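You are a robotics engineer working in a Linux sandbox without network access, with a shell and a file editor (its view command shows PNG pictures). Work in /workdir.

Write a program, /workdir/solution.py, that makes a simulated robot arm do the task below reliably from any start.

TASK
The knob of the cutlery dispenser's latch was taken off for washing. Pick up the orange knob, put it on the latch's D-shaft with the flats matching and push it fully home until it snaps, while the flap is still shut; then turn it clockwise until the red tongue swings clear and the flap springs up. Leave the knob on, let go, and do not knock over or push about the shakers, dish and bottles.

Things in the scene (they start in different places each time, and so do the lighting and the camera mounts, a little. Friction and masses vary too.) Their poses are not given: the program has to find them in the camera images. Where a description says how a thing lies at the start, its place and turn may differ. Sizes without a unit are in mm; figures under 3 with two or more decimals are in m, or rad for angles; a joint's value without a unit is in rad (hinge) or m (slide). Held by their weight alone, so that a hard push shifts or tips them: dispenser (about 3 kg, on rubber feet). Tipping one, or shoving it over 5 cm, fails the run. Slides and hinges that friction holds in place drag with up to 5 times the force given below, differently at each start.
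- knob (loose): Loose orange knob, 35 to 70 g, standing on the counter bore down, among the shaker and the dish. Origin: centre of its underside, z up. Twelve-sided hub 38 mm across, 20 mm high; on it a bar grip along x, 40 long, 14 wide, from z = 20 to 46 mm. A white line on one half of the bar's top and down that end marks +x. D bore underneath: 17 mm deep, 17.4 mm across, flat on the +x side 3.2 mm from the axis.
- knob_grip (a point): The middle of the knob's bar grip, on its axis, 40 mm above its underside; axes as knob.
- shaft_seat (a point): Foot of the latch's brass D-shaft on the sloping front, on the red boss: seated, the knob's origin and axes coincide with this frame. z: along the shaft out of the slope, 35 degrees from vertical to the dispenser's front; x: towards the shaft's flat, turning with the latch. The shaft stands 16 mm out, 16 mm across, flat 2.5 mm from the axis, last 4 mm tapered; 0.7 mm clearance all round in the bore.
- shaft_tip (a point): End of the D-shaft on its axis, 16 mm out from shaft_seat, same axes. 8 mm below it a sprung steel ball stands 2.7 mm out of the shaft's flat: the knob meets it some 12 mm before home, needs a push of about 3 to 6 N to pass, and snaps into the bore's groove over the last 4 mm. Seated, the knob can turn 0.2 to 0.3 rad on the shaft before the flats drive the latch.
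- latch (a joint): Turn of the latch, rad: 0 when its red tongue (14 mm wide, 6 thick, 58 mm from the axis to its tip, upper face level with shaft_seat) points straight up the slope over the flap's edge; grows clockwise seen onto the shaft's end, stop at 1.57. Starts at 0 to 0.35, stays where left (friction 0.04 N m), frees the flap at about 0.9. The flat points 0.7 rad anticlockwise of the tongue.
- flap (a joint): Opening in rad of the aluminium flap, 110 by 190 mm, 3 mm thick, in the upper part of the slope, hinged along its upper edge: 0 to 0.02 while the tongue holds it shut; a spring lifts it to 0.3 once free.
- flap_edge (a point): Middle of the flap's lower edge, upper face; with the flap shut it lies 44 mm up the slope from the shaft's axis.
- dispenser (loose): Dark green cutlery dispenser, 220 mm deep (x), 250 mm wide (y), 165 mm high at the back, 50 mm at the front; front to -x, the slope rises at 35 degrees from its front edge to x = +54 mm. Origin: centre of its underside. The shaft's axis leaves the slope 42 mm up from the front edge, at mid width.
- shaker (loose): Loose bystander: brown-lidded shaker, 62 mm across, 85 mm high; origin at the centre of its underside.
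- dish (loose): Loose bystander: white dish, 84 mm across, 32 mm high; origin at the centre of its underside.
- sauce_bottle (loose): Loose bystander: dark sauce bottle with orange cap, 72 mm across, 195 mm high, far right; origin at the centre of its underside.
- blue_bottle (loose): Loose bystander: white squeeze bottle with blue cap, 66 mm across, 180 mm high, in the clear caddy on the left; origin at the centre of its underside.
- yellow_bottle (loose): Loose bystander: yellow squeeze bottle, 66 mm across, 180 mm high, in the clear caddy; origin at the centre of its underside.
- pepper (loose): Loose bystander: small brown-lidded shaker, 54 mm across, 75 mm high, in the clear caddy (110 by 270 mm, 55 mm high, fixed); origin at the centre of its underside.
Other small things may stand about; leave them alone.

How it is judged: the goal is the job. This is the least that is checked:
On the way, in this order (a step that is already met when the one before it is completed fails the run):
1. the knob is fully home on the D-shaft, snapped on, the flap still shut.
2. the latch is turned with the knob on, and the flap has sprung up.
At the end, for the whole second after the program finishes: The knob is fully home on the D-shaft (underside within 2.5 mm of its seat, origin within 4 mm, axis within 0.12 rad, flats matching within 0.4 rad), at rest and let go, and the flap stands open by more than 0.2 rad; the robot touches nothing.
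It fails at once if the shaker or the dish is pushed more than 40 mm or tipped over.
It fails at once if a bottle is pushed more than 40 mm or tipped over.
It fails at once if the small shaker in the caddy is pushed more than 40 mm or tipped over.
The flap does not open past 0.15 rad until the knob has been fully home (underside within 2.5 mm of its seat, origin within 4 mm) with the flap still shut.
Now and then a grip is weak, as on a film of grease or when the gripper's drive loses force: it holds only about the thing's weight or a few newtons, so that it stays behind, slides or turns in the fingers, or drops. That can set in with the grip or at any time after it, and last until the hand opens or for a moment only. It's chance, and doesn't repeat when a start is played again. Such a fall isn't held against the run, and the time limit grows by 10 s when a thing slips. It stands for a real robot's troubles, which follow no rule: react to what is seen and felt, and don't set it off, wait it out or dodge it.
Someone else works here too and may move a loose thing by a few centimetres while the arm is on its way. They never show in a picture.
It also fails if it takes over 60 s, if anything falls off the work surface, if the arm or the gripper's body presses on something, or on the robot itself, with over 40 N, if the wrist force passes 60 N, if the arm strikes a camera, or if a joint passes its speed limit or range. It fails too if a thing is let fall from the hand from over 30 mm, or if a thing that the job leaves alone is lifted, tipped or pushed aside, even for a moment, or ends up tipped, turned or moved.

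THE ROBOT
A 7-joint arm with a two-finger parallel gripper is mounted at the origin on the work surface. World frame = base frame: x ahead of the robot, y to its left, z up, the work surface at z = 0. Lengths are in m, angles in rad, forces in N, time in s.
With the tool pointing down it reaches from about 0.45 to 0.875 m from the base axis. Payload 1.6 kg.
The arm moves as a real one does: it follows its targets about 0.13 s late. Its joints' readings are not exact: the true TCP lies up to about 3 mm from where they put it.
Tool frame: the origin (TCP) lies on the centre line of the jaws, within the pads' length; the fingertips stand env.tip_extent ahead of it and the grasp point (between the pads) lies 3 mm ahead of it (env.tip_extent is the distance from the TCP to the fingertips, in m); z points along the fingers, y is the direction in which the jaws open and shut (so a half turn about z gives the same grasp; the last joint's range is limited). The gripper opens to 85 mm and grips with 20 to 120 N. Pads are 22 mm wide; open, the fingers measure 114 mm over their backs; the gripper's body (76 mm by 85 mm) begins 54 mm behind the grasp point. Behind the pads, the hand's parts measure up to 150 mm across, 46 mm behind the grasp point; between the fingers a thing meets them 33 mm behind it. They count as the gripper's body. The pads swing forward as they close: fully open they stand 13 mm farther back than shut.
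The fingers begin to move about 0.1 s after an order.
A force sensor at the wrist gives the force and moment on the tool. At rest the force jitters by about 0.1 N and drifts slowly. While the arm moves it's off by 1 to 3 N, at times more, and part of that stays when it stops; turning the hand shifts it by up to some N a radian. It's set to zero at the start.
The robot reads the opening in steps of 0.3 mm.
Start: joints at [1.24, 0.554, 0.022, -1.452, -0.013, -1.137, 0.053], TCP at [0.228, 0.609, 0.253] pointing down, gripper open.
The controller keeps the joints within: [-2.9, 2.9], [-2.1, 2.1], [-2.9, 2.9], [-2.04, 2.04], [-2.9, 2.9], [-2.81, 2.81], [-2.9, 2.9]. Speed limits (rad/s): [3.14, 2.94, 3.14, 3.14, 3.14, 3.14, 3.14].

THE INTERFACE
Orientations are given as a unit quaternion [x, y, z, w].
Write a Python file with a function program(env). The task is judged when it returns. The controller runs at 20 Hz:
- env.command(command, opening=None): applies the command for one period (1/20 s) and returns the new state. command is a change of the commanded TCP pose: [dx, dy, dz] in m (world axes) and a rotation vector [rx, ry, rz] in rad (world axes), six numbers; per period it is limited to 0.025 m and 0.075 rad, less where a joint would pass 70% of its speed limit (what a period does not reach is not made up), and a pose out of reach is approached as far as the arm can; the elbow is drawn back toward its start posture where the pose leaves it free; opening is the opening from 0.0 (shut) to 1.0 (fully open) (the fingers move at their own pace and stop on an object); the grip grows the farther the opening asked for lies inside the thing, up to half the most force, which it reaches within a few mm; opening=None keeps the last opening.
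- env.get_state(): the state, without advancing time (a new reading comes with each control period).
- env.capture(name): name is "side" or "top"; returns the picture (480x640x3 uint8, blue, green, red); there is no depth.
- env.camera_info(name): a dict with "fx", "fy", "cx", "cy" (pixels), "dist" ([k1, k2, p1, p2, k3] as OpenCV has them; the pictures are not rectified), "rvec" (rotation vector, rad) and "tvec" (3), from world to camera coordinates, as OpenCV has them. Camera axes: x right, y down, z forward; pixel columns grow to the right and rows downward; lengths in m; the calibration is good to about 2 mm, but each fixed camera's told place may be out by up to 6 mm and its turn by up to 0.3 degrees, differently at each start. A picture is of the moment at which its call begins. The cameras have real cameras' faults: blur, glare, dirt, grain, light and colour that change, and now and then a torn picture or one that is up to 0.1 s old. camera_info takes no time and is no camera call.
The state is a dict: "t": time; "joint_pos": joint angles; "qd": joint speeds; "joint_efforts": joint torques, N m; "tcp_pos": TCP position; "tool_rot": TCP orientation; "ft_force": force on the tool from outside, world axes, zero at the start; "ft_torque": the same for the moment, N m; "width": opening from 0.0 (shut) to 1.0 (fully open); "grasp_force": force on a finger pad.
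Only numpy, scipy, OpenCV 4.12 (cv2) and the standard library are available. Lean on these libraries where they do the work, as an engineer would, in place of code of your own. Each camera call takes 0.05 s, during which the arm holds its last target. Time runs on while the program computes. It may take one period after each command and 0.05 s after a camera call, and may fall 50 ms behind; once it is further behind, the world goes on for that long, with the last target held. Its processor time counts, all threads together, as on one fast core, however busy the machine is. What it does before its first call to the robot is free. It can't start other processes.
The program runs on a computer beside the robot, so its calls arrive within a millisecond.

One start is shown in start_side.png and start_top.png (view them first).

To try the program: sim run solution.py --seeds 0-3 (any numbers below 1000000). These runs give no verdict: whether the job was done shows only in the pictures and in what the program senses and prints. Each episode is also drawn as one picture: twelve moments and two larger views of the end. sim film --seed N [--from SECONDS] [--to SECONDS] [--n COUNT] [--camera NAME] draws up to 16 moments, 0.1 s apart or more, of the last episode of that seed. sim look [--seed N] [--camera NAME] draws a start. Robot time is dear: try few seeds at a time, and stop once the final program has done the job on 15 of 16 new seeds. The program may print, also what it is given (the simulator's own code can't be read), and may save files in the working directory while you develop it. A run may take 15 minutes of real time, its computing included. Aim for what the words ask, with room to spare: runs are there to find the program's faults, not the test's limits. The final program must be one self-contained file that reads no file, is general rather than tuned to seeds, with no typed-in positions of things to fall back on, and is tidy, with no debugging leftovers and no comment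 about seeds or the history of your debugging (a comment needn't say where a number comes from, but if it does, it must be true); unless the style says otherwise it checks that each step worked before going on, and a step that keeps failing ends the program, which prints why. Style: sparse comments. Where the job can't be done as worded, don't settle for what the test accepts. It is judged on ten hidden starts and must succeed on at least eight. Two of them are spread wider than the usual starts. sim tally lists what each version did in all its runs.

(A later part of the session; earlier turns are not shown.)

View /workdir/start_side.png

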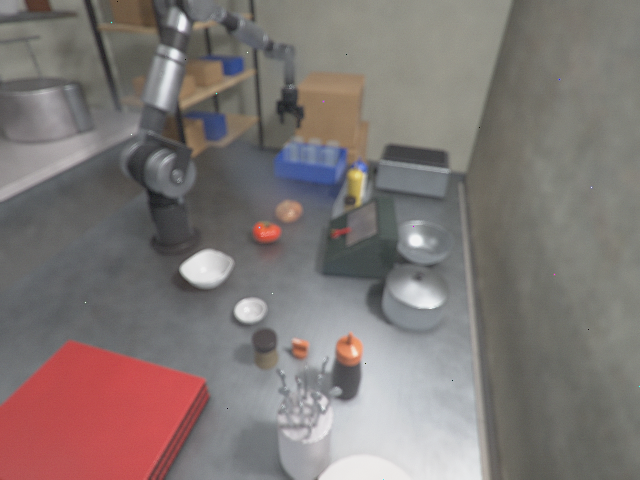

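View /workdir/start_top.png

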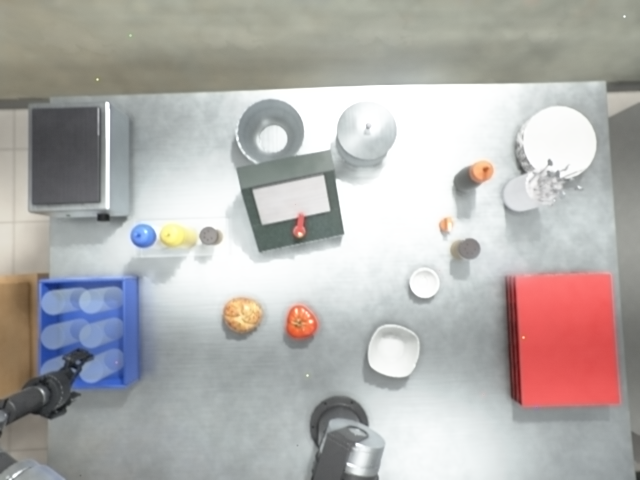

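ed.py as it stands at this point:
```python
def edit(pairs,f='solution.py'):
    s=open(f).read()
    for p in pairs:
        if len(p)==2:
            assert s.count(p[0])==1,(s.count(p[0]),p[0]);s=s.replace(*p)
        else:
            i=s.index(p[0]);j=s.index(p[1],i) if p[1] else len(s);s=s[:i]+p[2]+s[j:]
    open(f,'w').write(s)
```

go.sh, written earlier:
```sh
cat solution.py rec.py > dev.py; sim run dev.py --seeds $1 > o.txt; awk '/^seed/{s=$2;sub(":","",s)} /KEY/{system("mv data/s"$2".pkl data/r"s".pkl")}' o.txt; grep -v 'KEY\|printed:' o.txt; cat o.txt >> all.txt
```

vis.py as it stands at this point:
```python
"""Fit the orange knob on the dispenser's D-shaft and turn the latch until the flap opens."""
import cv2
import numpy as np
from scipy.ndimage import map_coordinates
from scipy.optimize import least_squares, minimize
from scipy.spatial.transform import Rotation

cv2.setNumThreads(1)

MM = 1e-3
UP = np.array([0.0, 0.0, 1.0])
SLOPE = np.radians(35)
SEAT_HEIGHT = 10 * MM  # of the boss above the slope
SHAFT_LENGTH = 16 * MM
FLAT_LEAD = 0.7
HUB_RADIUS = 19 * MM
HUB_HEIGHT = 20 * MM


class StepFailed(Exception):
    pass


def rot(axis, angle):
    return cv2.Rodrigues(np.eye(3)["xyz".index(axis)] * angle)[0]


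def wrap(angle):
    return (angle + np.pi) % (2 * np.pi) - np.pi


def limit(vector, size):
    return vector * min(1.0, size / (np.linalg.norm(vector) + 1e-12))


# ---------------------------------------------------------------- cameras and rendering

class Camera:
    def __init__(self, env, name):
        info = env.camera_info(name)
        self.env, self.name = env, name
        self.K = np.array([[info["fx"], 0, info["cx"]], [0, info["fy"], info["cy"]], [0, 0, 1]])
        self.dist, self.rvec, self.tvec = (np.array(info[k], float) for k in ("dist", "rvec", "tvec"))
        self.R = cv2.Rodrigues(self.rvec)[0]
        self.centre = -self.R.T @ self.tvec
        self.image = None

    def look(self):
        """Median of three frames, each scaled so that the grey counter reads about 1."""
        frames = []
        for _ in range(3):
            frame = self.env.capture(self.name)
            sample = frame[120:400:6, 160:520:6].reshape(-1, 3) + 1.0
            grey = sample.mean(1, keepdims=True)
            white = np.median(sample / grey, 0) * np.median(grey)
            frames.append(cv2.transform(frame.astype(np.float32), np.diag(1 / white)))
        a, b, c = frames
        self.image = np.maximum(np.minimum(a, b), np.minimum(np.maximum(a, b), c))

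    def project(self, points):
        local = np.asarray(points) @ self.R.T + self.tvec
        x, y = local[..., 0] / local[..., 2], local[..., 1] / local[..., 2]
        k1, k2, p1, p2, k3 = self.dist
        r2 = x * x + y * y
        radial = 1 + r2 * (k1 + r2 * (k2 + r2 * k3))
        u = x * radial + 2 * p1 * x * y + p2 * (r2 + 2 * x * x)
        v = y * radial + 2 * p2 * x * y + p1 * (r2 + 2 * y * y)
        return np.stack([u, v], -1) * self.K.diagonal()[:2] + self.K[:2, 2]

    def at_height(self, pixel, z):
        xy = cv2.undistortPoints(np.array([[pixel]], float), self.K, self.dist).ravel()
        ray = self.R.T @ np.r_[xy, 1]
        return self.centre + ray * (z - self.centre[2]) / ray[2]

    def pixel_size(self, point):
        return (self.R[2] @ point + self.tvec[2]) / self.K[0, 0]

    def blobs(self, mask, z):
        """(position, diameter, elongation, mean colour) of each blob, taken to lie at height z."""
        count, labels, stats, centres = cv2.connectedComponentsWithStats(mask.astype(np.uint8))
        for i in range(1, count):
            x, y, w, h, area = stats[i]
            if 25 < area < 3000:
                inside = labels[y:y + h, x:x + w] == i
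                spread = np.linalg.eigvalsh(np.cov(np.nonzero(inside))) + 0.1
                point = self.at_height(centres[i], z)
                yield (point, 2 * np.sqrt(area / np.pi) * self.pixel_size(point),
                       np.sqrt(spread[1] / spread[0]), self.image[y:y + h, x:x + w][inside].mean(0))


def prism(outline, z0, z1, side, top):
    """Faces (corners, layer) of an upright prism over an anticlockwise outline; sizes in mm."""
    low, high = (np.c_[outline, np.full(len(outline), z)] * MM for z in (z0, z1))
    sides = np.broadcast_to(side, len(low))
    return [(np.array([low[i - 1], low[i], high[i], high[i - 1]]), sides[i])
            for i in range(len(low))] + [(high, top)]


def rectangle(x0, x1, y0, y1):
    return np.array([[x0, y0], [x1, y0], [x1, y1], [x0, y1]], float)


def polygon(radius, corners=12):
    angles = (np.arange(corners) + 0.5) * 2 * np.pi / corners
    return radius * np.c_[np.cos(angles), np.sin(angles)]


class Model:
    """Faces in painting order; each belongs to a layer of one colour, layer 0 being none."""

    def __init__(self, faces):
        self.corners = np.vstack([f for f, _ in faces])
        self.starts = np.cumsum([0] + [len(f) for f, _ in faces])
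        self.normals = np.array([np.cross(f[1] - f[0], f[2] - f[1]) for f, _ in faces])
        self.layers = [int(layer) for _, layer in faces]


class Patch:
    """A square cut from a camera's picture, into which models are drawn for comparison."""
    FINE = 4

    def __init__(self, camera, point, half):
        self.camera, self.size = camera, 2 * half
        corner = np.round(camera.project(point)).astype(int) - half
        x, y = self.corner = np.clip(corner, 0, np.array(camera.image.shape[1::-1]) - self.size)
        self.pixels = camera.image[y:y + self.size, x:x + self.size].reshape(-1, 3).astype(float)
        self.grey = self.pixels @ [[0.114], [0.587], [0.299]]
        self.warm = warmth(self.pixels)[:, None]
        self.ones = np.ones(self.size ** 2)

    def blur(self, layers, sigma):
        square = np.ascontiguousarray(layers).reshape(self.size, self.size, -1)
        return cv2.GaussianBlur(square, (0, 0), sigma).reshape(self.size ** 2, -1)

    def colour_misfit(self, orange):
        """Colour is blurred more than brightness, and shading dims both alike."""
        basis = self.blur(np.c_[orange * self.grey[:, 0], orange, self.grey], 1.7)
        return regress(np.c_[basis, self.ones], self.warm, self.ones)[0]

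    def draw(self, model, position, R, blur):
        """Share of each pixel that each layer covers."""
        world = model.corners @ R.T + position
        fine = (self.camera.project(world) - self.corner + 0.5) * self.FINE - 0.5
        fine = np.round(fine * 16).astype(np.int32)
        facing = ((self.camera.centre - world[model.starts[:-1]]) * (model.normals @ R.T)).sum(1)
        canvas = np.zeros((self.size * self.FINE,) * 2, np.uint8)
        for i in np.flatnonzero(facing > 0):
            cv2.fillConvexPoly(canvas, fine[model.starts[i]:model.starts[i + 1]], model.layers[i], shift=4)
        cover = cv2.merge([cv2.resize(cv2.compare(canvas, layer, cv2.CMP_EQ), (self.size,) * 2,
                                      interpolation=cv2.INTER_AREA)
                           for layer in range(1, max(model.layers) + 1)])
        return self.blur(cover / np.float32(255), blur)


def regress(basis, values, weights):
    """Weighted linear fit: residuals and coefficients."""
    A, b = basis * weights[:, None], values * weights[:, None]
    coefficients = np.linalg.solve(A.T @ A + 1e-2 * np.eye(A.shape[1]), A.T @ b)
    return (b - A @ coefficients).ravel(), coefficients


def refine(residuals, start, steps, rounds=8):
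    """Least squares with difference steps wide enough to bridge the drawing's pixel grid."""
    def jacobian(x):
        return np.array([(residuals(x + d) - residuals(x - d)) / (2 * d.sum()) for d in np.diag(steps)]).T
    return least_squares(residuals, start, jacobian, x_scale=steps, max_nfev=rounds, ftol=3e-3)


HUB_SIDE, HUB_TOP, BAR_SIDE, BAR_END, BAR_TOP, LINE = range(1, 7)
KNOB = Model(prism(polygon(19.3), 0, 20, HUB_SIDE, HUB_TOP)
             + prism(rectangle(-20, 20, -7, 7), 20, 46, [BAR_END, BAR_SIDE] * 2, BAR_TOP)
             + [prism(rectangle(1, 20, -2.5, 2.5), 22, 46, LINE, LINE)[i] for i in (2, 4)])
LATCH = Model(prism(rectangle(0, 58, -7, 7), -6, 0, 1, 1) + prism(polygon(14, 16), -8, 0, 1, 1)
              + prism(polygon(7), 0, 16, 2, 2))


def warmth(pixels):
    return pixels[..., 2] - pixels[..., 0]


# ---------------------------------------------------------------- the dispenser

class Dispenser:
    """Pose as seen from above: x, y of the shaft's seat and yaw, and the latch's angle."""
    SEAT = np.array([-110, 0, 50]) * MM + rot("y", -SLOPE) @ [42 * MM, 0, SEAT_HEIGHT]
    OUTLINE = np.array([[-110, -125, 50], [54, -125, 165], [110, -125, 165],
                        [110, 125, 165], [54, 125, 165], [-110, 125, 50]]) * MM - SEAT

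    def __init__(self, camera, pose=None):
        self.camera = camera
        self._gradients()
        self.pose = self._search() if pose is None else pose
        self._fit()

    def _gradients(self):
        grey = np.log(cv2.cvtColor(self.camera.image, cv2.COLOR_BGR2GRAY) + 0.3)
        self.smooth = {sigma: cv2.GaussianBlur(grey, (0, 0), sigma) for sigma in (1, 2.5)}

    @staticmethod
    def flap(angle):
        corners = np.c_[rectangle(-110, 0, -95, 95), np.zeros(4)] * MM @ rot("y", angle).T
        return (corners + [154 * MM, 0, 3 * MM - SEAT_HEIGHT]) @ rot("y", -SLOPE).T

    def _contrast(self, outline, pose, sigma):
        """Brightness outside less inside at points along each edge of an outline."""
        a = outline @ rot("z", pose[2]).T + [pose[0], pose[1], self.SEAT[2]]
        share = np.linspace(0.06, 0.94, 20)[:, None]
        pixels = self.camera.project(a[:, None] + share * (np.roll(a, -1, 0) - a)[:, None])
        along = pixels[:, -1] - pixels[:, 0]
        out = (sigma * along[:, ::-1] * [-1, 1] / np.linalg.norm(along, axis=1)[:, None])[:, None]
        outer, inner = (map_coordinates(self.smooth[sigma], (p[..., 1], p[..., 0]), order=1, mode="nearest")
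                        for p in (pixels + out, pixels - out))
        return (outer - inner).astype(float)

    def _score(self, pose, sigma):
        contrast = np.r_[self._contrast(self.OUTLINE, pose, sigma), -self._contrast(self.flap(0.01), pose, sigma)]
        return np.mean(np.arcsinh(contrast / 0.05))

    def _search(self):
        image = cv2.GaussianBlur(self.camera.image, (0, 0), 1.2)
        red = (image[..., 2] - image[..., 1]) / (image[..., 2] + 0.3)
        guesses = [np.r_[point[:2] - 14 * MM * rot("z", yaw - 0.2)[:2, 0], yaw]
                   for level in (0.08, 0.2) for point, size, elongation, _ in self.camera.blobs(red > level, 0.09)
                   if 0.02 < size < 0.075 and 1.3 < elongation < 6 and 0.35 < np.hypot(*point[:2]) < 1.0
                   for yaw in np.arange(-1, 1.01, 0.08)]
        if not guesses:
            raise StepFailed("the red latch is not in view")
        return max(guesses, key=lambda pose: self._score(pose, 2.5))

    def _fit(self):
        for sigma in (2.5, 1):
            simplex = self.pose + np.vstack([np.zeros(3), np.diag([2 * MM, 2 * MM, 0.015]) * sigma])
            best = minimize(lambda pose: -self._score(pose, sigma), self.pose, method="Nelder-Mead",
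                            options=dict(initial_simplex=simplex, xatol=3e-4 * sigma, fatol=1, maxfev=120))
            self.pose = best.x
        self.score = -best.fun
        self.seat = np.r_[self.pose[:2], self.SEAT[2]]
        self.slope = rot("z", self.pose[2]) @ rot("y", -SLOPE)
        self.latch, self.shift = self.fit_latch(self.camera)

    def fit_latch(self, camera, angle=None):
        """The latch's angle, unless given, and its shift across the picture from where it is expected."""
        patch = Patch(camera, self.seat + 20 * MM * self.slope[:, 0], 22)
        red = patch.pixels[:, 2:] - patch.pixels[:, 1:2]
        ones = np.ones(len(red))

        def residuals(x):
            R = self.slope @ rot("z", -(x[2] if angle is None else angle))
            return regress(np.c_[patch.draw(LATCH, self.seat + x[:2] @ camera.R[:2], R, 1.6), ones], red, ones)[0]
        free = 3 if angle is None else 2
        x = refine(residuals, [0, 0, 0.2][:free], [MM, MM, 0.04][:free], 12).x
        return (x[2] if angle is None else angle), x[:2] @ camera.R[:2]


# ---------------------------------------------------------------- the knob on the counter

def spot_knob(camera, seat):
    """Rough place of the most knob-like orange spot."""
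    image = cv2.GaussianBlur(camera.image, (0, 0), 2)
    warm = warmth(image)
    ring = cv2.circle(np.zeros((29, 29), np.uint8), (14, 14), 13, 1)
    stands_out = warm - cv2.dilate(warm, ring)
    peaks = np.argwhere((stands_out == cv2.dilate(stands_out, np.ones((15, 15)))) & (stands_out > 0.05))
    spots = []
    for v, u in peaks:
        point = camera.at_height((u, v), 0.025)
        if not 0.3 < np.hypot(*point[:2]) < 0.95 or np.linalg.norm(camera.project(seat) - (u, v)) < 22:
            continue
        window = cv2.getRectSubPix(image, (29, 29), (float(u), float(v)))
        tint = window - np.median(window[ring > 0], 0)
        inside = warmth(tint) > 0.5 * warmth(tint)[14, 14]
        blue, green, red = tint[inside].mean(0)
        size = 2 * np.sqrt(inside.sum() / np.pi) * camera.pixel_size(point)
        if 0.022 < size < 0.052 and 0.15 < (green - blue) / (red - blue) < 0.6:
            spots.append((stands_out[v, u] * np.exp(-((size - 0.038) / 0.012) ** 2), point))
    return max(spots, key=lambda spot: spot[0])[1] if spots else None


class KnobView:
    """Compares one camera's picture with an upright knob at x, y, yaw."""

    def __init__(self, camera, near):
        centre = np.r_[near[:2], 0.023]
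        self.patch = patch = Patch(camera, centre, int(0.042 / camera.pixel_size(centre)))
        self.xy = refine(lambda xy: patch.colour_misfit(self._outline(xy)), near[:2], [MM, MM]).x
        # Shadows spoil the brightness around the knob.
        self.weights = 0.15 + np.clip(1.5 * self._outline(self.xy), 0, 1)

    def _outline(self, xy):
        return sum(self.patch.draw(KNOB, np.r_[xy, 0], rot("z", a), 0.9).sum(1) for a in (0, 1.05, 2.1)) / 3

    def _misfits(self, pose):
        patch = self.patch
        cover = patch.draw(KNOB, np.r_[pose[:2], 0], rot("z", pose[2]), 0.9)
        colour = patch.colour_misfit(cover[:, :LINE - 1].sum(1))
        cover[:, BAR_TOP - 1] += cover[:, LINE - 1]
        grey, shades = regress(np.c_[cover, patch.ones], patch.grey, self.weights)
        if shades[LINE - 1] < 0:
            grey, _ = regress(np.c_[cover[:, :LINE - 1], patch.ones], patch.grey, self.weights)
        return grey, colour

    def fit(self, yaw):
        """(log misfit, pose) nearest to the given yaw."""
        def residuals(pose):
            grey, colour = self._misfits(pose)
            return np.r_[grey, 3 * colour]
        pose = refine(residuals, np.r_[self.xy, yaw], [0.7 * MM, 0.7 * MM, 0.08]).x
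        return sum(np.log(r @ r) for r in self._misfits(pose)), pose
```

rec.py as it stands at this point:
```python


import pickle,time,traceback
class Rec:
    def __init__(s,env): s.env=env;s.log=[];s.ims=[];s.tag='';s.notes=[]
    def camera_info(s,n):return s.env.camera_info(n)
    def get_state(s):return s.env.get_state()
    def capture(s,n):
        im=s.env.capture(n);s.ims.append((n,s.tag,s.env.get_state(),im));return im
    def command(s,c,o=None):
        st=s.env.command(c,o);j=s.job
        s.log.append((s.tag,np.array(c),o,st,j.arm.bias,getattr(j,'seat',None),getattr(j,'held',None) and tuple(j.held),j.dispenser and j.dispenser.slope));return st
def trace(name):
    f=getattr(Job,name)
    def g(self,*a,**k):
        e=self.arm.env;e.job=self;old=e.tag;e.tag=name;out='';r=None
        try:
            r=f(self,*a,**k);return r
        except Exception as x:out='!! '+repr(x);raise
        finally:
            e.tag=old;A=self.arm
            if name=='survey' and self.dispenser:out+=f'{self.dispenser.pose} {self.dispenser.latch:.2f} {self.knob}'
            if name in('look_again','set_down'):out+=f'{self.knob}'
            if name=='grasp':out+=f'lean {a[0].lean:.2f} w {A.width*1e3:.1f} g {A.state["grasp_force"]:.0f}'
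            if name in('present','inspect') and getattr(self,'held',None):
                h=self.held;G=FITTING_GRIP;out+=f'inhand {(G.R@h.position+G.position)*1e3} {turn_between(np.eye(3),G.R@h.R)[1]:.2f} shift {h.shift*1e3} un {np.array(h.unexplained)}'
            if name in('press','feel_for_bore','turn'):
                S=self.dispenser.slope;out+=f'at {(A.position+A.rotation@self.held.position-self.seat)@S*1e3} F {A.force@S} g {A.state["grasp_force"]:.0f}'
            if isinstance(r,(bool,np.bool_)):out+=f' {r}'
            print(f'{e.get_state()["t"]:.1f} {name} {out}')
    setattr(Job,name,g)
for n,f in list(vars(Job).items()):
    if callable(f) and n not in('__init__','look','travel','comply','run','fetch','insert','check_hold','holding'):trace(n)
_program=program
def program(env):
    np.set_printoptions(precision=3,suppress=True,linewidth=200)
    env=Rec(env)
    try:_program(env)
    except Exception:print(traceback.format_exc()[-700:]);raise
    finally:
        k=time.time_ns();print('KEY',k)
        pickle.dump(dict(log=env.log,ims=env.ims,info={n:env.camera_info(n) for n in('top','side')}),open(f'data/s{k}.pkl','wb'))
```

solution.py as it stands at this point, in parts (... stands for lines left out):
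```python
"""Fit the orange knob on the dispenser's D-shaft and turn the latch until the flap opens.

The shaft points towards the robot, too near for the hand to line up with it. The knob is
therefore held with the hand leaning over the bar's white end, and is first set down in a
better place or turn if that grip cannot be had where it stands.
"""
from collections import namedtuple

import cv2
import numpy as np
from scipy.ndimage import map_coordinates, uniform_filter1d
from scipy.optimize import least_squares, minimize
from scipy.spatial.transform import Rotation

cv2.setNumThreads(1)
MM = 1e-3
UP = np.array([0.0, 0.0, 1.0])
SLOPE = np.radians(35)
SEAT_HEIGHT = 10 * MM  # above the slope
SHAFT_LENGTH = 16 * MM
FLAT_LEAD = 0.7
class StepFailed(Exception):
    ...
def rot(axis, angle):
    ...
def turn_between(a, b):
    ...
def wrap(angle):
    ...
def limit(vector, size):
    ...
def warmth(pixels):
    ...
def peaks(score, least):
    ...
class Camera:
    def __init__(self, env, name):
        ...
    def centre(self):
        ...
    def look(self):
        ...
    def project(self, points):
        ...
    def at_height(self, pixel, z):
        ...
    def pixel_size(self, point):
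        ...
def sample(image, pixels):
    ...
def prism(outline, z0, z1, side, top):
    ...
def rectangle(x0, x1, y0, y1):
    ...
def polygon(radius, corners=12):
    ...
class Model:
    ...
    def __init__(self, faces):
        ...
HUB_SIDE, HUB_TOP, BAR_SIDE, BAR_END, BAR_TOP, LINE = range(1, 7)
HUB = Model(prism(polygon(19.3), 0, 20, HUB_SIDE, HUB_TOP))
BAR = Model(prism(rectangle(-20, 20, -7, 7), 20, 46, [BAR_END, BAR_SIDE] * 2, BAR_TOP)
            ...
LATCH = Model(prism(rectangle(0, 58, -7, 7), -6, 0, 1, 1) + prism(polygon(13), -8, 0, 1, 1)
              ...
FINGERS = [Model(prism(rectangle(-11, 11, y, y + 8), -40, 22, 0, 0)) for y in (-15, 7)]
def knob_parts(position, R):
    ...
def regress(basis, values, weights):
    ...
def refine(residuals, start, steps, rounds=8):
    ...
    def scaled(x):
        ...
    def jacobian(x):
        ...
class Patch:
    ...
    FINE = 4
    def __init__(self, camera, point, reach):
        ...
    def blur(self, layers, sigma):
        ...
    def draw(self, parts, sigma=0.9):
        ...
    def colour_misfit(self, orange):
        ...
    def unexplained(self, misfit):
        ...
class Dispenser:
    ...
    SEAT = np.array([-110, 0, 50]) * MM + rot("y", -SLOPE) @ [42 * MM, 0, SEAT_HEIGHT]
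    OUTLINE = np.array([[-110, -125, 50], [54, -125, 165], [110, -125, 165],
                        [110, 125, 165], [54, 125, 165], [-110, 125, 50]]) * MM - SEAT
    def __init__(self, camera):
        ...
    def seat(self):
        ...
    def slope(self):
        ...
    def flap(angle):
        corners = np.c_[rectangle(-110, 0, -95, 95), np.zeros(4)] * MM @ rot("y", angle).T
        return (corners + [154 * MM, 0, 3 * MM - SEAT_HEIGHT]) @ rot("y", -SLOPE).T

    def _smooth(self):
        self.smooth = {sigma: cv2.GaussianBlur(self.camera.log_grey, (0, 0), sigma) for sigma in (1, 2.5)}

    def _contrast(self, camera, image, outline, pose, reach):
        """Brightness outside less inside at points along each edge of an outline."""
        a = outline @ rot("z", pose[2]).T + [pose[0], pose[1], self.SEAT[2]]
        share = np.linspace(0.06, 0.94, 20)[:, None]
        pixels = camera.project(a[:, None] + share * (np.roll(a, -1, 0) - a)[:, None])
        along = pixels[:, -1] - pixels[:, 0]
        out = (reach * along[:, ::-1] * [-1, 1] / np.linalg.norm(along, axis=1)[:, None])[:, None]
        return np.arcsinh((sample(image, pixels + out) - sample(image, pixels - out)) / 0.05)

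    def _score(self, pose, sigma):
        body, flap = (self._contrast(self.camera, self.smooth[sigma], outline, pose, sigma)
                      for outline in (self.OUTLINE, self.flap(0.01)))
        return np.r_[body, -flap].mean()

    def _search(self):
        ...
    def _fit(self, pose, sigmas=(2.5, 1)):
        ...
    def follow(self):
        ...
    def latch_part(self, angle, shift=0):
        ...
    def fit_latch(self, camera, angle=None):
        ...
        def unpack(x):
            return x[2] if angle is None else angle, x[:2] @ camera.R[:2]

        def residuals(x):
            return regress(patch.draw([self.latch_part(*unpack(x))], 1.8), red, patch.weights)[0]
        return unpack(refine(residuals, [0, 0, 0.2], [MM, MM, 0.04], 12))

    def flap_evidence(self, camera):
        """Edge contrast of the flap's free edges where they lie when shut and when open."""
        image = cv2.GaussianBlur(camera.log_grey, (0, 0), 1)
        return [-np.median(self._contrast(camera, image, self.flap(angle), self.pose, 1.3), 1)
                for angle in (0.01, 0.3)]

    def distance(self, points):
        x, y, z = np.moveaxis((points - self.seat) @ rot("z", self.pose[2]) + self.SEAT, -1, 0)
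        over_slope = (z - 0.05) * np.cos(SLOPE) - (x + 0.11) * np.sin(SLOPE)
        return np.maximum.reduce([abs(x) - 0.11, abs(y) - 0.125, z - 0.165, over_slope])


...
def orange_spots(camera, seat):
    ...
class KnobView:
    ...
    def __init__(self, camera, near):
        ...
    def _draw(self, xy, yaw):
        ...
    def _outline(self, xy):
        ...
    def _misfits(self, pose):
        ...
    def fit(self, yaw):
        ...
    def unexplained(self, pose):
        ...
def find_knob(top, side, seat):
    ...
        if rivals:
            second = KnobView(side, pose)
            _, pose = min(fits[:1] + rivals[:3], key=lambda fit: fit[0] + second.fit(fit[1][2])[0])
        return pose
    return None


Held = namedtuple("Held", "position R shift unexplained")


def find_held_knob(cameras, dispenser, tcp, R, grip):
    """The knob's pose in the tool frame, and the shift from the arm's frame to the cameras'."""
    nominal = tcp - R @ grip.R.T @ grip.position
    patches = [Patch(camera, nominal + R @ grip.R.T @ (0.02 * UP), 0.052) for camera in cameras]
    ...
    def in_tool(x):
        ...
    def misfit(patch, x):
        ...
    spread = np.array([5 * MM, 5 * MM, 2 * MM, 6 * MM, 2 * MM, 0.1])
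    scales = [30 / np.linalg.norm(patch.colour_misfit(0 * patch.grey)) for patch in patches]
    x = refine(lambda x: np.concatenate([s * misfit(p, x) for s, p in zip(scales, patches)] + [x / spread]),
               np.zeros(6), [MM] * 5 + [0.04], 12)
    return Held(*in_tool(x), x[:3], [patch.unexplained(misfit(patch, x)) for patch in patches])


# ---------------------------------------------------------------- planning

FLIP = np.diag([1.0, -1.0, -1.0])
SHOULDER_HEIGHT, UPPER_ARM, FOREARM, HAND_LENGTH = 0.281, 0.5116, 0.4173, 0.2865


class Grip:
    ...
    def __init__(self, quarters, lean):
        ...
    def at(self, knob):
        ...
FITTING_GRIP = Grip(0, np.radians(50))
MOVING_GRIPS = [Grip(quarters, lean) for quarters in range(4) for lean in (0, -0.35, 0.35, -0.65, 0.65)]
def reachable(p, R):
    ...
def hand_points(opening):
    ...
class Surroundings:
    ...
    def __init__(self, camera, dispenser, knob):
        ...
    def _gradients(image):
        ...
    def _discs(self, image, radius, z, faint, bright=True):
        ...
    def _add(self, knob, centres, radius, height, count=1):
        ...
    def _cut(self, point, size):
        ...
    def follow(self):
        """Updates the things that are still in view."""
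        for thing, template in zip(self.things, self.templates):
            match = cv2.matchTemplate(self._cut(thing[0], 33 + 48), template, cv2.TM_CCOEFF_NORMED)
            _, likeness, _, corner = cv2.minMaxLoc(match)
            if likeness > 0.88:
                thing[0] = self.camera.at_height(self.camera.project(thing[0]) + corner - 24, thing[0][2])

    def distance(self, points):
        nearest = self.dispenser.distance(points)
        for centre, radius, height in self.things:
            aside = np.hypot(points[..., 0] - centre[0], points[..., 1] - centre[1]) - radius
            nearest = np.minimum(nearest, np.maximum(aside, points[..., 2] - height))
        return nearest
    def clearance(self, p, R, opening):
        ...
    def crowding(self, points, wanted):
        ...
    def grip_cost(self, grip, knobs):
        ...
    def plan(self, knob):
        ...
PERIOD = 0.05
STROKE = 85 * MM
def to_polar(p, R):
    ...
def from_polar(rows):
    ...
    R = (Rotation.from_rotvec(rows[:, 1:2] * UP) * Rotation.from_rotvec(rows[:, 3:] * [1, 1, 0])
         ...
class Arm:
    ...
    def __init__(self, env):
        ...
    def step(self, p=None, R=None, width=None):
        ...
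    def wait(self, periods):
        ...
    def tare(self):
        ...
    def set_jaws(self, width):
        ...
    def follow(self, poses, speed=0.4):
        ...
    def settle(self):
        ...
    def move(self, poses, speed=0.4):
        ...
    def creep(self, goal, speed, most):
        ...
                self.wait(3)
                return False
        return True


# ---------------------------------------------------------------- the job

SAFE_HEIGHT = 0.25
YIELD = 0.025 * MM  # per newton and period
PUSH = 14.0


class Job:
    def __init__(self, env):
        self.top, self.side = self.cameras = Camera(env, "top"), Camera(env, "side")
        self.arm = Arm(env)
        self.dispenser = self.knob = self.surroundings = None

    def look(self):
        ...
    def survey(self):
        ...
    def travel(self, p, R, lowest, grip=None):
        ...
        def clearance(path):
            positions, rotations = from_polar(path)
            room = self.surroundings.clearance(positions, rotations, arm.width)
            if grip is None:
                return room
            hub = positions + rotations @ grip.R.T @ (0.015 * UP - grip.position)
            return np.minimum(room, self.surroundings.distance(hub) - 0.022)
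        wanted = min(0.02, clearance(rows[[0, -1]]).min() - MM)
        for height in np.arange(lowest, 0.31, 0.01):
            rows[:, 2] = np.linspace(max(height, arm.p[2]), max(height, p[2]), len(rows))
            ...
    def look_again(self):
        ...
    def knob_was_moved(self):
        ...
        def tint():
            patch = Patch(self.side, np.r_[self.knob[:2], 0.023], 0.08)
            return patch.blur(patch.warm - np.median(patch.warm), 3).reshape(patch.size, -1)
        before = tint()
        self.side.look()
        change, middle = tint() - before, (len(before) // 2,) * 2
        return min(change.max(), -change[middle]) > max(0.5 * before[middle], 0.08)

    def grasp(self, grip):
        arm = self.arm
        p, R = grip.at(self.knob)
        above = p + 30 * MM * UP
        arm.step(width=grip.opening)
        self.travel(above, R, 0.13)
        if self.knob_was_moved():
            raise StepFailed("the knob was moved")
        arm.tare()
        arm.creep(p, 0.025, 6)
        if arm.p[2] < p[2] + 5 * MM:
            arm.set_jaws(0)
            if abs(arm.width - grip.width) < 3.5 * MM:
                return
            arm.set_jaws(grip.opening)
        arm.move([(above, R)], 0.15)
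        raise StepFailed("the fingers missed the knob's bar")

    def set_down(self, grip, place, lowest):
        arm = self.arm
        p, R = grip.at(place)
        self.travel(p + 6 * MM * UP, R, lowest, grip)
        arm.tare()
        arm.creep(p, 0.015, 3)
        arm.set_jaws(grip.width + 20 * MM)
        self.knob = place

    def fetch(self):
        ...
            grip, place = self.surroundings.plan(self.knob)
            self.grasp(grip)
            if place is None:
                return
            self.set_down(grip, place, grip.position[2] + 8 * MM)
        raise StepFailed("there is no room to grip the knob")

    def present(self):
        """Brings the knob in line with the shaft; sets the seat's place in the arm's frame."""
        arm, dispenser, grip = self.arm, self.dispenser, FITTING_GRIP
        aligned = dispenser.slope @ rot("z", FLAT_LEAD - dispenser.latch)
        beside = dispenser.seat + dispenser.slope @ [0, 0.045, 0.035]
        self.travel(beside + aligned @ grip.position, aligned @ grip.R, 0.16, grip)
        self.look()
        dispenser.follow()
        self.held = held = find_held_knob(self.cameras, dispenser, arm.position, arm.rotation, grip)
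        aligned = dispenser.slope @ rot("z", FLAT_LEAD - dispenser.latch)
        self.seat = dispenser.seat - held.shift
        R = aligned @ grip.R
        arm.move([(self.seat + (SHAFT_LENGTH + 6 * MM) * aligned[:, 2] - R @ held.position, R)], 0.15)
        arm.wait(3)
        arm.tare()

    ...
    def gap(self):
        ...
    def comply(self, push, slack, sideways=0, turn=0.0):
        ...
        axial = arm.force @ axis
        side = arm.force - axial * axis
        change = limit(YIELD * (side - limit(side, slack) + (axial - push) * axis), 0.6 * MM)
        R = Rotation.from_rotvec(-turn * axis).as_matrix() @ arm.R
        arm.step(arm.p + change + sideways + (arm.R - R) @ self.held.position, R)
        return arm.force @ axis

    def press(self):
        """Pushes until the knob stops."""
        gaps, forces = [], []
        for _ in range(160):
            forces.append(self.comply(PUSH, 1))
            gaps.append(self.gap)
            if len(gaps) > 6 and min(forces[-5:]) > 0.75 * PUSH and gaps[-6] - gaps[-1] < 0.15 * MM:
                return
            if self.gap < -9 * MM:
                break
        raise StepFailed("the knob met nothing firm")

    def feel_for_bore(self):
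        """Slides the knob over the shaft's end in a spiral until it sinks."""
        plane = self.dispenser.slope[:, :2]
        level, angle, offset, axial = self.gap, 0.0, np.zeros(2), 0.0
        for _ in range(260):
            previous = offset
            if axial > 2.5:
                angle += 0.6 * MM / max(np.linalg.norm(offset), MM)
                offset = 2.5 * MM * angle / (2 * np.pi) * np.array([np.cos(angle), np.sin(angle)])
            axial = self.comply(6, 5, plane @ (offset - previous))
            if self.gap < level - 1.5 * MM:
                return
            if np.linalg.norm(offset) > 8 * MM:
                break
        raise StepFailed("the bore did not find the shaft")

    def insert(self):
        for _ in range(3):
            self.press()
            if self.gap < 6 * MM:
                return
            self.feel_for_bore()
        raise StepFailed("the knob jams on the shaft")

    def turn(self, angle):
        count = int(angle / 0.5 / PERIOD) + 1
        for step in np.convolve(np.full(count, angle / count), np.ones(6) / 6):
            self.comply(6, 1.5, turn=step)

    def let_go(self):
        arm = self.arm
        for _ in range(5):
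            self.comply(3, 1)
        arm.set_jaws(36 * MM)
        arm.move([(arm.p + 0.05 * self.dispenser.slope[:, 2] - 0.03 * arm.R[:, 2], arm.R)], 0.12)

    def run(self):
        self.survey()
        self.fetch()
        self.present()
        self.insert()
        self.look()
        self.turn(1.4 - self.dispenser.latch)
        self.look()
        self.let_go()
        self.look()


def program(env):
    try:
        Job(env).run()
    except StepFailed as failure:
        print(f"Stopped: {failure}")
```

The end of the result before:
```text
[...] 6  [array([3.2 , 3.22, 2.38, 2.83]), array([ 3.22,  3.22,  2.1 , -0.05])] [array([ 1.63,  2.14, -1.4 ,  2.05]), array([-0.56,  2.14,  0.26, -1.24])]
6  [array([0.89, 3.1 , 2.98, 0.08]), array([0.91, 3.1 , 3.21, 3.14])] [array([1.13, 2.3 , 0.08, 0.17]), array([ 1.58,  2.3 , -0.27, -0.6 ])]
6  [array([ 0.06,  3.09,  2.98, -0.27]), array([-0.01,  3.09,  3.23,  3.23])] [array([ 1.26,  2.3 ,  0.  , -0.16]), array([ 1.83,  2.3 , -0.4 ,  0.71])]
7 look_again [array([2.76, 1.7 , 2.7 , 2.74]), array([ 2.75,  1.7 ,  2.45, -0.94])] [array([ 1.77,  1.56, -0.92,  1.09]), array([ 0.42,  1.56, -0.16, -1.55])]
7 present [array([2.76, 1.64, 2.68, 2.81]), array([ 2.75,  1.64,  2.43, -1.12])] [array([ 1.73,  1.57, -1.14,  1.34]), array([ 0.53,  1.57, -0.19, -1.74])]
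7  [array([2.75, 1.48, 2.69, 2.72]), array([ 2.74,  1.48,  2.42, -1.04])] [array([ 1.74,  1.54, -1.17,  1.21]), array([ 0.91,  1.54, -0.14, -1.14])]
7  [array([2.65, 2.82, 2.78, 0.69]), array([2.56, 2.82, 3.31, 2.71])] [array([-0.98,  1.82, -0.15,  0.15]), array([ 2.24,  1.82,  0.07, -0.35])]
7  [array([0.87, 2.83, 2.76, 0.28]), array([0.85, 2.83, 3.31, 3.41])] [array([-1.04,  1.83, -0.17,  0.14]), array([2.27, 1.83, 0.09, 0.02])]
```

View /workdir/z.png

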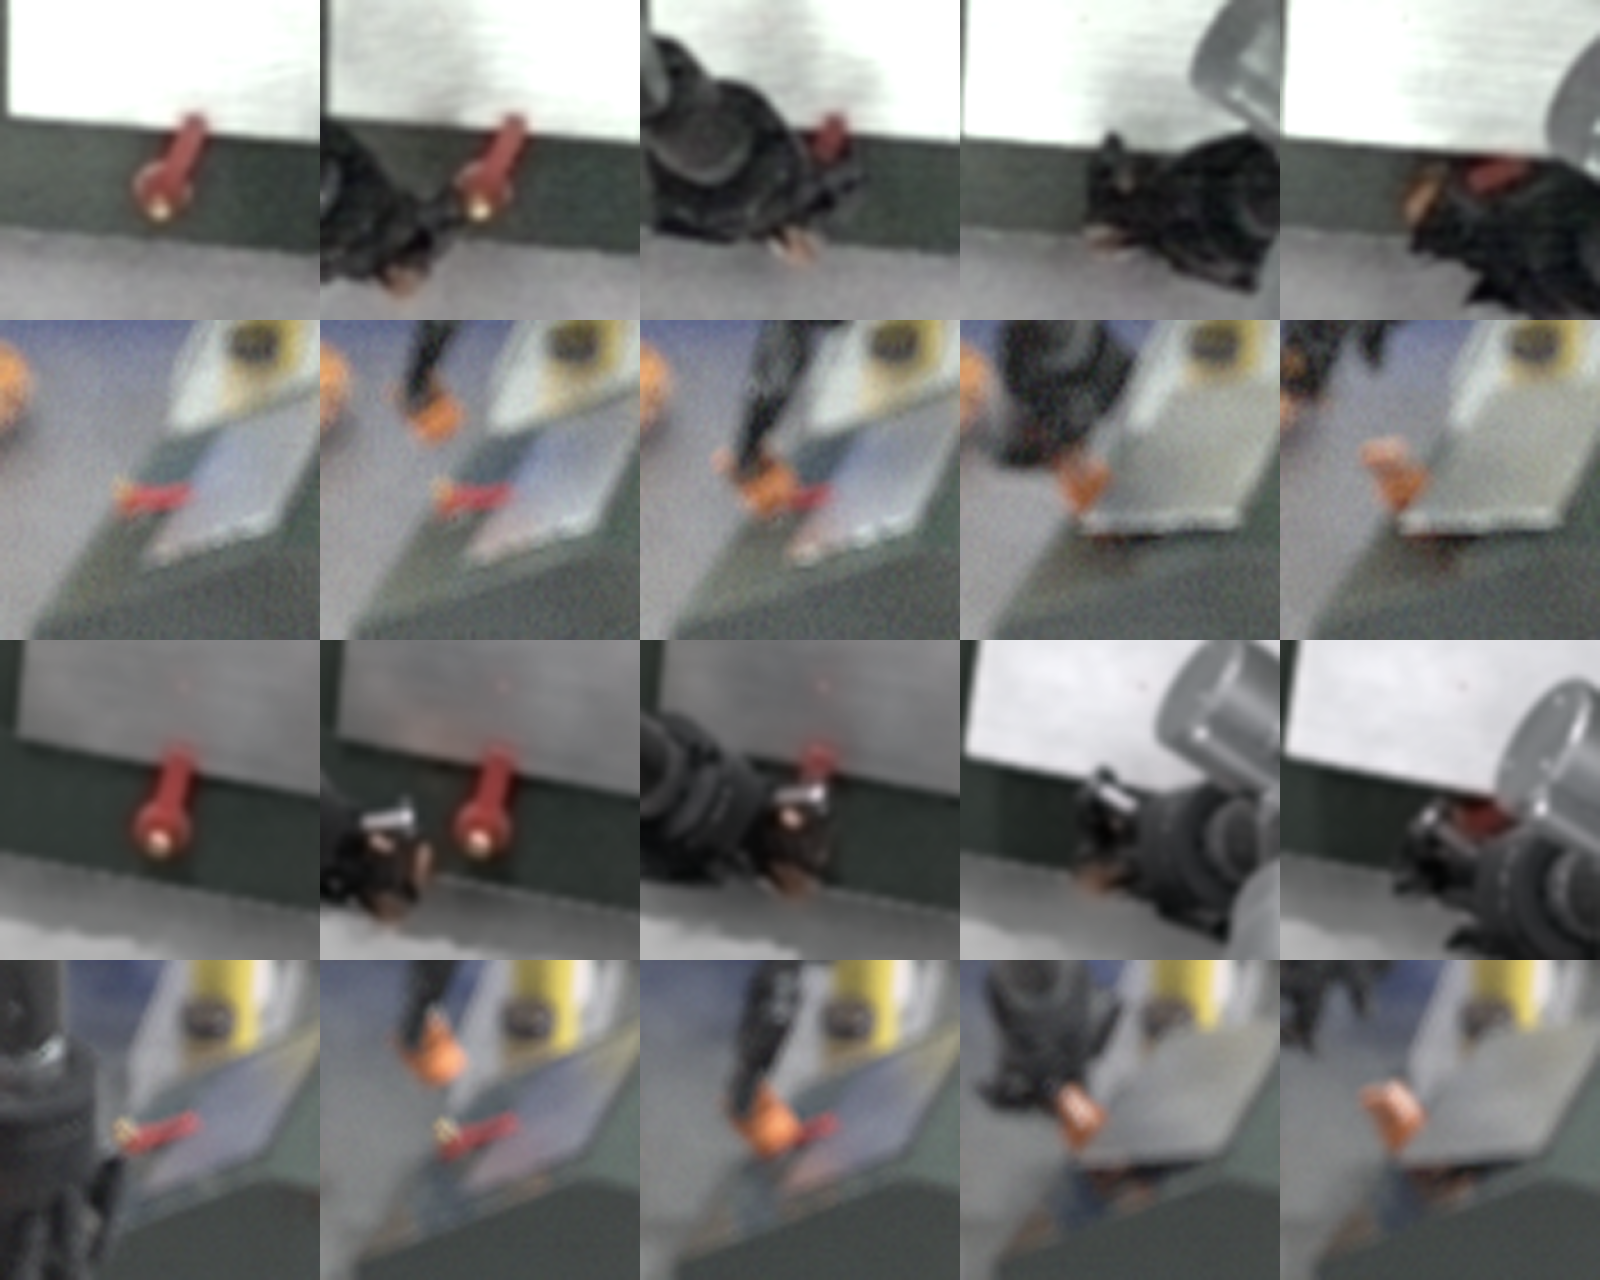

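```bash
cd /workdir; python3 - <<'E'
from ed import edit
edit([('    def flap_evidence','    def distance','''    def flap_is_open(self):
        """Whether the flap's lower edge shows better where it lies open than where it lies shut."""
        self._smooth()
        shut, opened = (np.percentile(-self._contrast(self.flap(angle), self.pose, 1)[3], 65) for angle in (0.01, 0.3))
        return opened > max(shut, 0.3)

'''),
("def _contrast(self, camera, image, outline, pose, reach):","def _contrast(self, outline, pose, sigma):"),
("pixels = camera.project(a[:, None]","pixels = self.camera.project(a[:, None]"),
("out = (reach * along[:, ::-1] * [-1, 1] / np.linalg.norm(along, axis=1)[:, None])[:, None]\n","out = (sigma * along[:, ::-1] * [-1, 1] / np.linalg.norm(along, axis=1)[:, None])[:, None]\n        image = self.smooth[sigma]\n"),
('''self._contrast(self.camera, self.smooth[sigma], outline, pose, sigma)
                      for''','self._contrast(outline, pose, sigma) for'),
('Held = namedtuple','# ---------------------------------------------------------------- planning','''Held = namedtuple("Held", "position R shift pitch unexplained")


def find_held_knob(cameras, dispenser, tcp, R, grip):
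    """The knob's pose in the tool frame, and the shift from the arm's frame to the cameras'."""
    patches = [Patch(camera, tcp + R @ grip.R.T @ (0.02 * UP - grip.position), 0.055) for camera in cameras]
    for patch in patches:
        patch.weights = 1.0 * (patch.draw([dispenser.latch_part(dispenser.latch)], 2.5).sum(1) < 0.04)
    scales = [30 / np.linalg.norm(patch.colour_misfit(0 * patch.grey)) for patch in patches]

    def in_tool(x):
        """x: shift (3), slide between the pads (2), pitch about their middle."""
        pitch, middle = rot("y", x[5]), 0.036 * UP
        return grip.R.T @ (middle - pitch @ middle + [x[3], 0, x[4]] - grip.position), grip.R.T @ pitch

    def misfit(patch, x):
        position, turned = in_tool(x)
        hand = tcp + x[:3]
        return patch.colour_misfit(held_cover(patch, (hand + R @ position, R @ turned), (hand, R)))

    def fit(pitch, spread):
        def residuals(x):
            return np.concatenate([s * misfit(p, x) for s, p in zip(scales, patches)] + [x / spread])
        x = refine(residuals, [0] * 5 + [pitch], [MM] * 5 + [0.04], 10)
        return np.sum(residuals(x) ** 2), x

    cost, x = fit(0, np.array([5, 5, 1.5, 6, 1, 10]) * MM)
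    slipped_cost, slipped = min((fit(pitch, np.array([5, 5, 1.5, 9, 9, 500]) * MM) for pitch in (-0.4, 0.4)),
                                key=lambda result: result[0])
    if slipped_cost < 0.6 * cost:
        x = slipped
    return Held(*in_tool(x), x[:3], x[5], [patch.unexplained(misfit(patch, x)) for patch in patches])


def held_cover(patch, knob, hand, behind=()):
    """Share of each pixel that shows orange, with the fingers on the bar."""
    hub, bar = knob_parts(*knob)
    far, near = FINGERS if (patch.camera.centre - hand[0]) @ hand[1][:, 1] > 0 else FINGERS[::-1]
    return patch.draw([*behind, hub, (far, *hand), bar, (near, *hand)])[:, :LINE - 1].sum(1)


def find_fitted_knob(camera, dispenser, turn, hand):
    """The knob's offset from the seat across the picture, its pitch, and the share left unexplained."""
    patch = Patch(camera, dispenser.seat + 0.025 * dispenser.slope[:, 2], 0.05)
    aligned = dispenser.slope @ rot("z", FLAT_LEAD - turn)

    def misfit(x):
        knob = dispenser.seat + x[:2] @ camera.R[:2], aligned @ rot("y", x[2])
        return patch.colour_misfit(held_cover(patch, knob, hand, [dispenser.latch_part(turn)] * (turn < 0.9)))
    scale = 20 / np.linalg.norm(patch.colour_misfit(0 * patch.grey))
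    x = refine(lambda x: np.r_[scale * misfit(x), x[2] / 0.15], np.zeros(3), [MM, MM, 0.05], 12)
    return x[:2] @ camera.R[:2], x[2], patch.unexplained(misfit(x))


'''),
("* (turn < 0.9)","* int(turn < 0.9)"),
('''            return np.minimum(room, self.surroundings.distance(hub) - 0.022)
''','''            return np.minimum(room, self.surroundings.distance(hub) - 0.022)
        if grip is not None and self.surroundings.crowding(from_polar(rows)[0] * [1, 1, 0], 0.026).any():
            lowest = max(lowest, grip.position[2] + 0.05)
'''),
('''            arm.set_jaws(0)
            if abs(arm.width - grip.width) < 3.5 * MM:
                return
''','''            if self.close_on(grip):
                return
'''),
('    def grasp(self','    def grasp(self','''    def holding(self, grip=FITTING_GRIP):
        return abs(self.arm.width - grip.width) < 3.5 * MM and self.arm.state["grasp_force"] > 30

    def close_on(self, grip):
        self.arm.set_jaws(0)
        if self.arm.width > 8 * MM and not self.holding(grip):
            self.arm.set_jaws(self.arm.width + 16 * MM)
            self.arm.set_jaws(0)
        return self.holding(grip)

'''),
('    def set_down','    def fetch','''    def set_down(self, grip, place, lowest, doubt=0.0):
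        arm = self.arm
        p, R = grip.at(place)
        self.travel(p + (6 * MM + doubt) * UP, R, lowest, grip)
        arm.tare()
        arm.creep(p - doubt * UP, 0.015, 3)
        arm.set_jaws(grip.width + 20 * MM)
        self.knob = place

    def put_back(self):
        """Stands the knob where it was taken from, allowing for how it has slipped."""
        grip = copy(FITTING_GRIP)
        grip.R, grip.position = self.held.R.T, -self.held.R.T @ self.held.position
        self.set_down(grip, self.knob, CARRY_HEIGHT, doubt=6 * MM)

'''),
("from collections import namedtuple\n","from collections import namedtuple\nfrom copy import copy\n"),
("SAFE_HEIGHT = 0.25\n","SAFE_HEIGHT = 0.25\nCARRY_HEIGHT = 0.13\n"),
('    def present','    @property\n    def gap','''    def inspect(self):
        """Shows the knob to both cameras beside the latch, which cancels their calibration errors."""
        arm, dispenser, grip = self.arm, self.dispenser, FITTING_GRIP
        upright = rot("z", dispenser.pose[2] + 0.8)
        beside = dispenser.seat + dispenser.slope @ [-0.015, 0.045, 0.045]
        self.travel(beside + upright @ grip.position, upright @ grip.R, CARRY_HEIGHT, grip)
        if arm.width < 8 * MM:
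            raise StepFailed("the knob slipped out of the fingers")
        self.look()
        dispenser.follow()
        self.held = find_held_knob(self.cameras, dispenser, arm.position, arm.rotation, grip)
        self.seat = dispenser.seat - self.held.shift

    def line_up(self):
        arm, grip = self.arm, FITTING_GRIP
        slide = grip.R @ self.held.position + grip.position
        if not self.holding() or abs(self.held.pitch) > 0.1 or abs(slide[0]) > 16 * MM or slide[2] < -12 * MM:
            raise StepFailed("the knob has slipped in the fingers")
        aligned = self.dispenser.slope @ rot("z", FLAT_LEAD - self.dispenser.latch)
        R = aligned @ grip.R
        p = self.seat + (SHAFT_LENGTH + 5 * MM) * aligned[:, 2] - R @ self.held.position
        arm.move([(p + 12 * MM * aligned[:, 2], R), (p, R)], 0.08)
        arm.wait(3)
        arm.tare()

'''),
('    def press','def program','''    def press(self):
        """Pushes until the knob stops; True if that is as deep as the seat."""
        gaps, forces = [], []
        while len(gaps) < 160 and self.gap > -9 * MM:
            forces.append(self.comply(PUSH, 1))
            gaps.append(self.gap)
            if len(gaps) > 6 and min(forces[-5:]) > 0.75 * PUSH and gaps[-6] - gaps[-1] < 0.15 * MM:
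                self.bottomed = self.gap < 6 * MM
                return self.bottomed
        self.bottomed = False
        return self.gap < 6 * MM

    def feel_for_bore(self):
        """Slides the knob over the shaft's end in a spiral until it sinks."""
        plane = self.dispenser.slope[:, :2]
        level, angle, offset, axial = self.gap, 0.0, np.zeros(2), 0.0
        for _ in range(220):
            previous = offset
            if 2.5 < axial < 10:
                angle += 0.6 * MM / max(np.linalg.norm(offset), MM)
                offset = 3 * MM * angle / (2 * np.pi) * np.array([np.cos(angle), np.sin(angle)])
            axial = self.comply(6, 5, plane @ (offset - previous))
            if self.gap < level - 1.5 * MM:
                return
            if np.linalg.norm(offset) > 8 * MM:
                break
        raise StepFailed("the bore did not find the shaft")

    def insert(self):
        for _ in range(3):
            if self.press():
                return
            self.feel_for_bore()
        raise StepFailed("the knob jams on the shaft")

    @property
    def knob_turn(self):
        """The knob's turn, counted like the latch's."""
        x, y, _ = self.dispenser.slope.T @ self.arm.R @ FITTING_GRIP.R[0]
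        return FLAT_LEAD - np.arctan2(y, x)

    def seen_on_shaft(self):
        self.side.look()
        hand = self.arm.position + self.held.shift, self.arm.rotation
        offset, pitch, unexplained = find_fitted_knob(self.side, self.dispenser, self.knob_turn, hand)
        print(offset @ self.dispenser.slope * 1e3, np.array([pitch, unexplained]))
        return np.linalg.norm(offset) < 8 * MM and abs(pitch) < 0.4

    def regrip(self):
        """Takes a fresh hold of the knob on the shaft."""
        arm, grip = self.arm, FITTING_GRIP
        arm.set_jaws(grip.opening)
        self.held = self.held._replace(position=-grip.R.T @ grip.position, R=grip.R.T)
        arm.tare()
        arm.creep(self.seat + MM * self.dispenser.slope[:, 2] - arm.R @ self.held.position, 0.02, 20)
        arm.wait(3)
        arm.tare()
        arm.step(width=0)
        for _ in range(12):
            self.comply(2, 1)
        if not self.holding():
            raise StepFailed("the fingers missed the knob on the shaft")

    def turn(self, goal):
        angle = goal - self.knob_turn
        count = int(abs(angle) / 0.5 / PERIOD) + 1
        for step in np.convolve(np.full(count, angle / count), np.ones(6) / 6):
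            self.comply(6, 1, turn=step)
            if not self.holding() or np.linalg.norm(self.arm.force) > 30:
                break
        for _ in range(4):
            self.comply(6, 1)

    def fit_knob(self):
        self.fetch()
        self.inspect()
        try:
            self.line_up()
            self.insert()
            if not self.seen_on_shaft():
                raise StepFailed("the knob went in askew or beside the shaft")
        except StepFailed:
            if self.arm.width > 8 * MM:
                if self.gap < 30 * MM:
                    self.back_off()
                    self.inspect()
                self.put_back()
            raise

    def open_flap(self):
        for attempt, goal in enumerate((1.4, 1.6, 1.6)):
            if attempt or not (self.bottomed and self.holding()):
                self.regrip()
                self.press()
                if not self.bottomed:
                    continue
            self.turn(goal)
            self.top.look()
            if self.dispenser.flap_is_open():
                return
        raise StepFailed("the flap stays shut")

    def back_off(self):
        self.arm.move([(self.arm.p + 0.05 * self.dispenser.slope[:, 2], self.arm.R)], 0.1)

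    def let_go(self):
        for _ in range(8):
            self.comply(4, 1)
        self.arm.set_jaws(FITTING_GRIP.opening)
        self.back_off()

    def run(self):
        retry(self.survey, 3)
        retry(self.fit_knob, 5)
        try:
            self.open_flap()
        finally:
            self.let_go()
        if not self.seen_on_shaft():
            raise StepFailed("the knob does not look seated after letting go")


def retry(step, tries):
    for _ in range(tries - 1):
        try:
            return step()
        except StepFailed as failure:
            print(f"Trying again: {failure}")
    return step()


'''),
("        Job(env).run()\n","        Job(env).run()\n        print(\"Done: the knob is on the shaft and the flap is open\")\n"),
("self.dispenser = self.knob = self.surroundings = None","self.dispenser = self.knob = self.surroundings = self.held = self.seat = None\n        self.bottomed = False"),
])
edit([("'check_hold',","'close_on','back_off','line_up','open_flap',")],'rec.py')
E
sh go.sh 0-3
```

```text
seed 0: ran (41.03 s, 1.93 s of it while the program computed)
  peaks (forces smoothed over 0.04 s; joint_speed as a share of its limit): {'wrist_N': 13.23, 'joint_speed': 0.37}
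    1.0 survey [0.547 0.107 0.197] 0.18 [ 0.624 -0.184  2.755]
    4.7 look_again [ 0.624 -0.184  2.731]
    6.0 knob_was_moved  False
    7.9 grasp lean 0.00 w 38.5 g 61
    12.2 set_down [ 0.534 -0.154  0.02 ]
    14.7 look_again [ 0.538 -0.144  0.09 ]
    16.5 knob_was_moved  False
    18.5 grasp lean 0.87 w 12.8 g 61
    20.3 inspect !! StepFailed('the knob slipped out of the fingers')
    20.3 fit_knob !! StepFailed('the knob slipped out of the fingers')
    Trying again: the knob slipped out of the fingers
    22.6 look_again [ 0.539 -0.141  0.114]
    24.4 knob_was_moved  False
    26.3 grasp lean 0.87 w 12.8 g 61
    28.9 inspect inhand [-10.156   0.      2.006] 0.00 shift [ 6.09   9.07  -2.107] un [0.026 0.15 ]
    34.6 press at [-0.799  2.16  -1.612] F [ 1.874  1.83  13.576] g 61 True
    [5.069 2.47  0.51 ] [-0.015  0.13 ]
    34.7 seen_on_shaft  True
    34.7 fit_knob 
    37.6 turn at [-2.994  7.303 -1.642] F [-1.266  2.053  5.73 ] g 60
    39.5 let_go 
    [ 3.194 -2.782 -8.083] [0.16 0.3 ]
    39.7 seen_on_shaft  False
    Stopped: the knob does not look seated after letting go
seed 1: ran (34.34 s, 1.74 s of it while the program computed)
  peaks (forces smoothed over 0.04 s; joint_speed as a share of its limit): {'wrist_N': 13.64, 'joint_speed': 0.27}
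    1.0 survey [0.527 0.113 0.265] 0.13 [ 0.385 -0.274  2.912]
    4.8 look_again [ 0.384 -0.274  2.909]
    6.1 knob_was_moved  False
    8.1 grasp lean 0.35 w 37.9 g 59
    11.6 set_down [ 0.384 -0.244 -1.165]
    14.3 look_again [ 0.392 -0.227  5.035]
    16.2 knob_was_moved  False
    18.1 grasp lean 0.87 w 12.8 g 59
    21.7 inspect inhand [5.778 0.    0.595] 0.00 shift [-1.473 16.235 -3.31 ] un [0.105 0.263]
    27.8 press at [-0.154  0.925 -4.379] F [ 1.288  2.905 13.776] g 61 True
    [ 3.8   -0.087 -2.76 ] [-0.1    0.078]
    27.9 seen_on_shaft  True
    27.9 fit_knob 
    30.9 turn at [-2.789  6.652 -4.318] F [-0.441  3.242 10.157] g 60
    32.8 let_go 
    [  2.116  -5.099 -10.397] [0.098 0.437]
    33.0 seen_on_shaft  False
    Stopped: the knob does not look seated after letting go
seed 2: ran (29.65 s, 1.55 s of it while the program computed)
  peaks (forces smoothed over 0.04 s; joint_speed as a share of its limit): {'wrist_N': 17.08, 'joint_speed': 0.3}; upsets: ['knob was moved 19 mm at 5.0 s']
    0.9 survey [ 0.518  0.081 -0.245] 0.23 [ 0.547 -0.123  0.871]
    4.4 look_again [ 0.547 -0.123  0.879]
    5.7 knob_was_moved  False
    7.6 grasp lean 0.00 w 12.8 g 61
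    9.7 set_down [ 0.577 -0.213  0.247]
    11.2 look_again [ 0.581 -0.21   0.209]
    13.0 knob_was_moved  False
    14.9 grasp lean 0.87 w 12.8 g 61
    17.7 inspect inhand [-10.167   0.      2.535] 0.00 shift [ 7.978  6.068 -1.849] un [0.033 0.172]
    23.3 press at [-0.669  1.925 -0.699] F [ 1.637  0.661 13.424] g 62 True
    [ 2.091  1.577 -0.92 ] [0.048 0.141]
    23.4 seen_on_shaft  True
    23.4 fit_knob 
    26.2 turn at [-2.885  5.113 -0.561] F [-1.082  2.504  7.518] g 61
    28.1 let_go 
    [-1.29   2.057  8.647] [-0.223  0.197]
    28.3 seen_on_shaft  False
    Stopped: the knob does not look seated after letting go
seed 3: ran (30.12 s, 1.57 s of it while the program computed)
  peaks (forces smoothed over 0.04 s; joint_speed as a share of its limit): {'wrist_N': 14.38, 'joint_speed': 0.32}; upsets: ['knob was moved 25 mm at 3.1 s']
    1.0 survey [0.495 0.046 0.052] 0.06 [ 0.478 -0.176  5.864]
    4.5 look_again [ 0.466 -0.154 -0.468]
    6.1 knob_was_moved  False
    8.0 grasp lean 0.65 w 12.5 g 61
    10.4 set_down [ 0.316 -0.094 -0.29 ]
    12.4 look_again [ 0.315 -0.095  5.968]
    14.2 knob_was_moved  False
    16.1 grasp lean 0.87 w 12.8 g 60
    18.6 inspect inhand [-5.723  0.     1.059] 0.01 shift [ 0.628 -0.377  1.047] un [0.091 0.573]
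    23.4 press at [-0.032 -0.584  1.797] F [ 1.743  2.386 13.871] g 61 True
    [1.644 1.349 0.903] [0.027 0.198]
    23.6 seen_on_shaft  True
    23.6 fit_knob 
    26.7 turn at [-2.827  3.552  2.075] F [-2.029  2.697  7.606] g 60
    28.6 let_go 
    [ 0.952 -0.43  -2.144] [-0.119  0.203]
    28.8 seen_on_shaft  True
    Done: the knob is on the shaft and the flap is open
seed 0 drawn, picture: /workdir/pics/film_45_0.png
seed 1 drawn, picture: /workdir/pics/film_45_1.png
seed 2 drawn, picture: /workdir/pics/film_45_2.png
seed 3 drawn, picture: /workdir/pics/film_45_3.png
4 run
```

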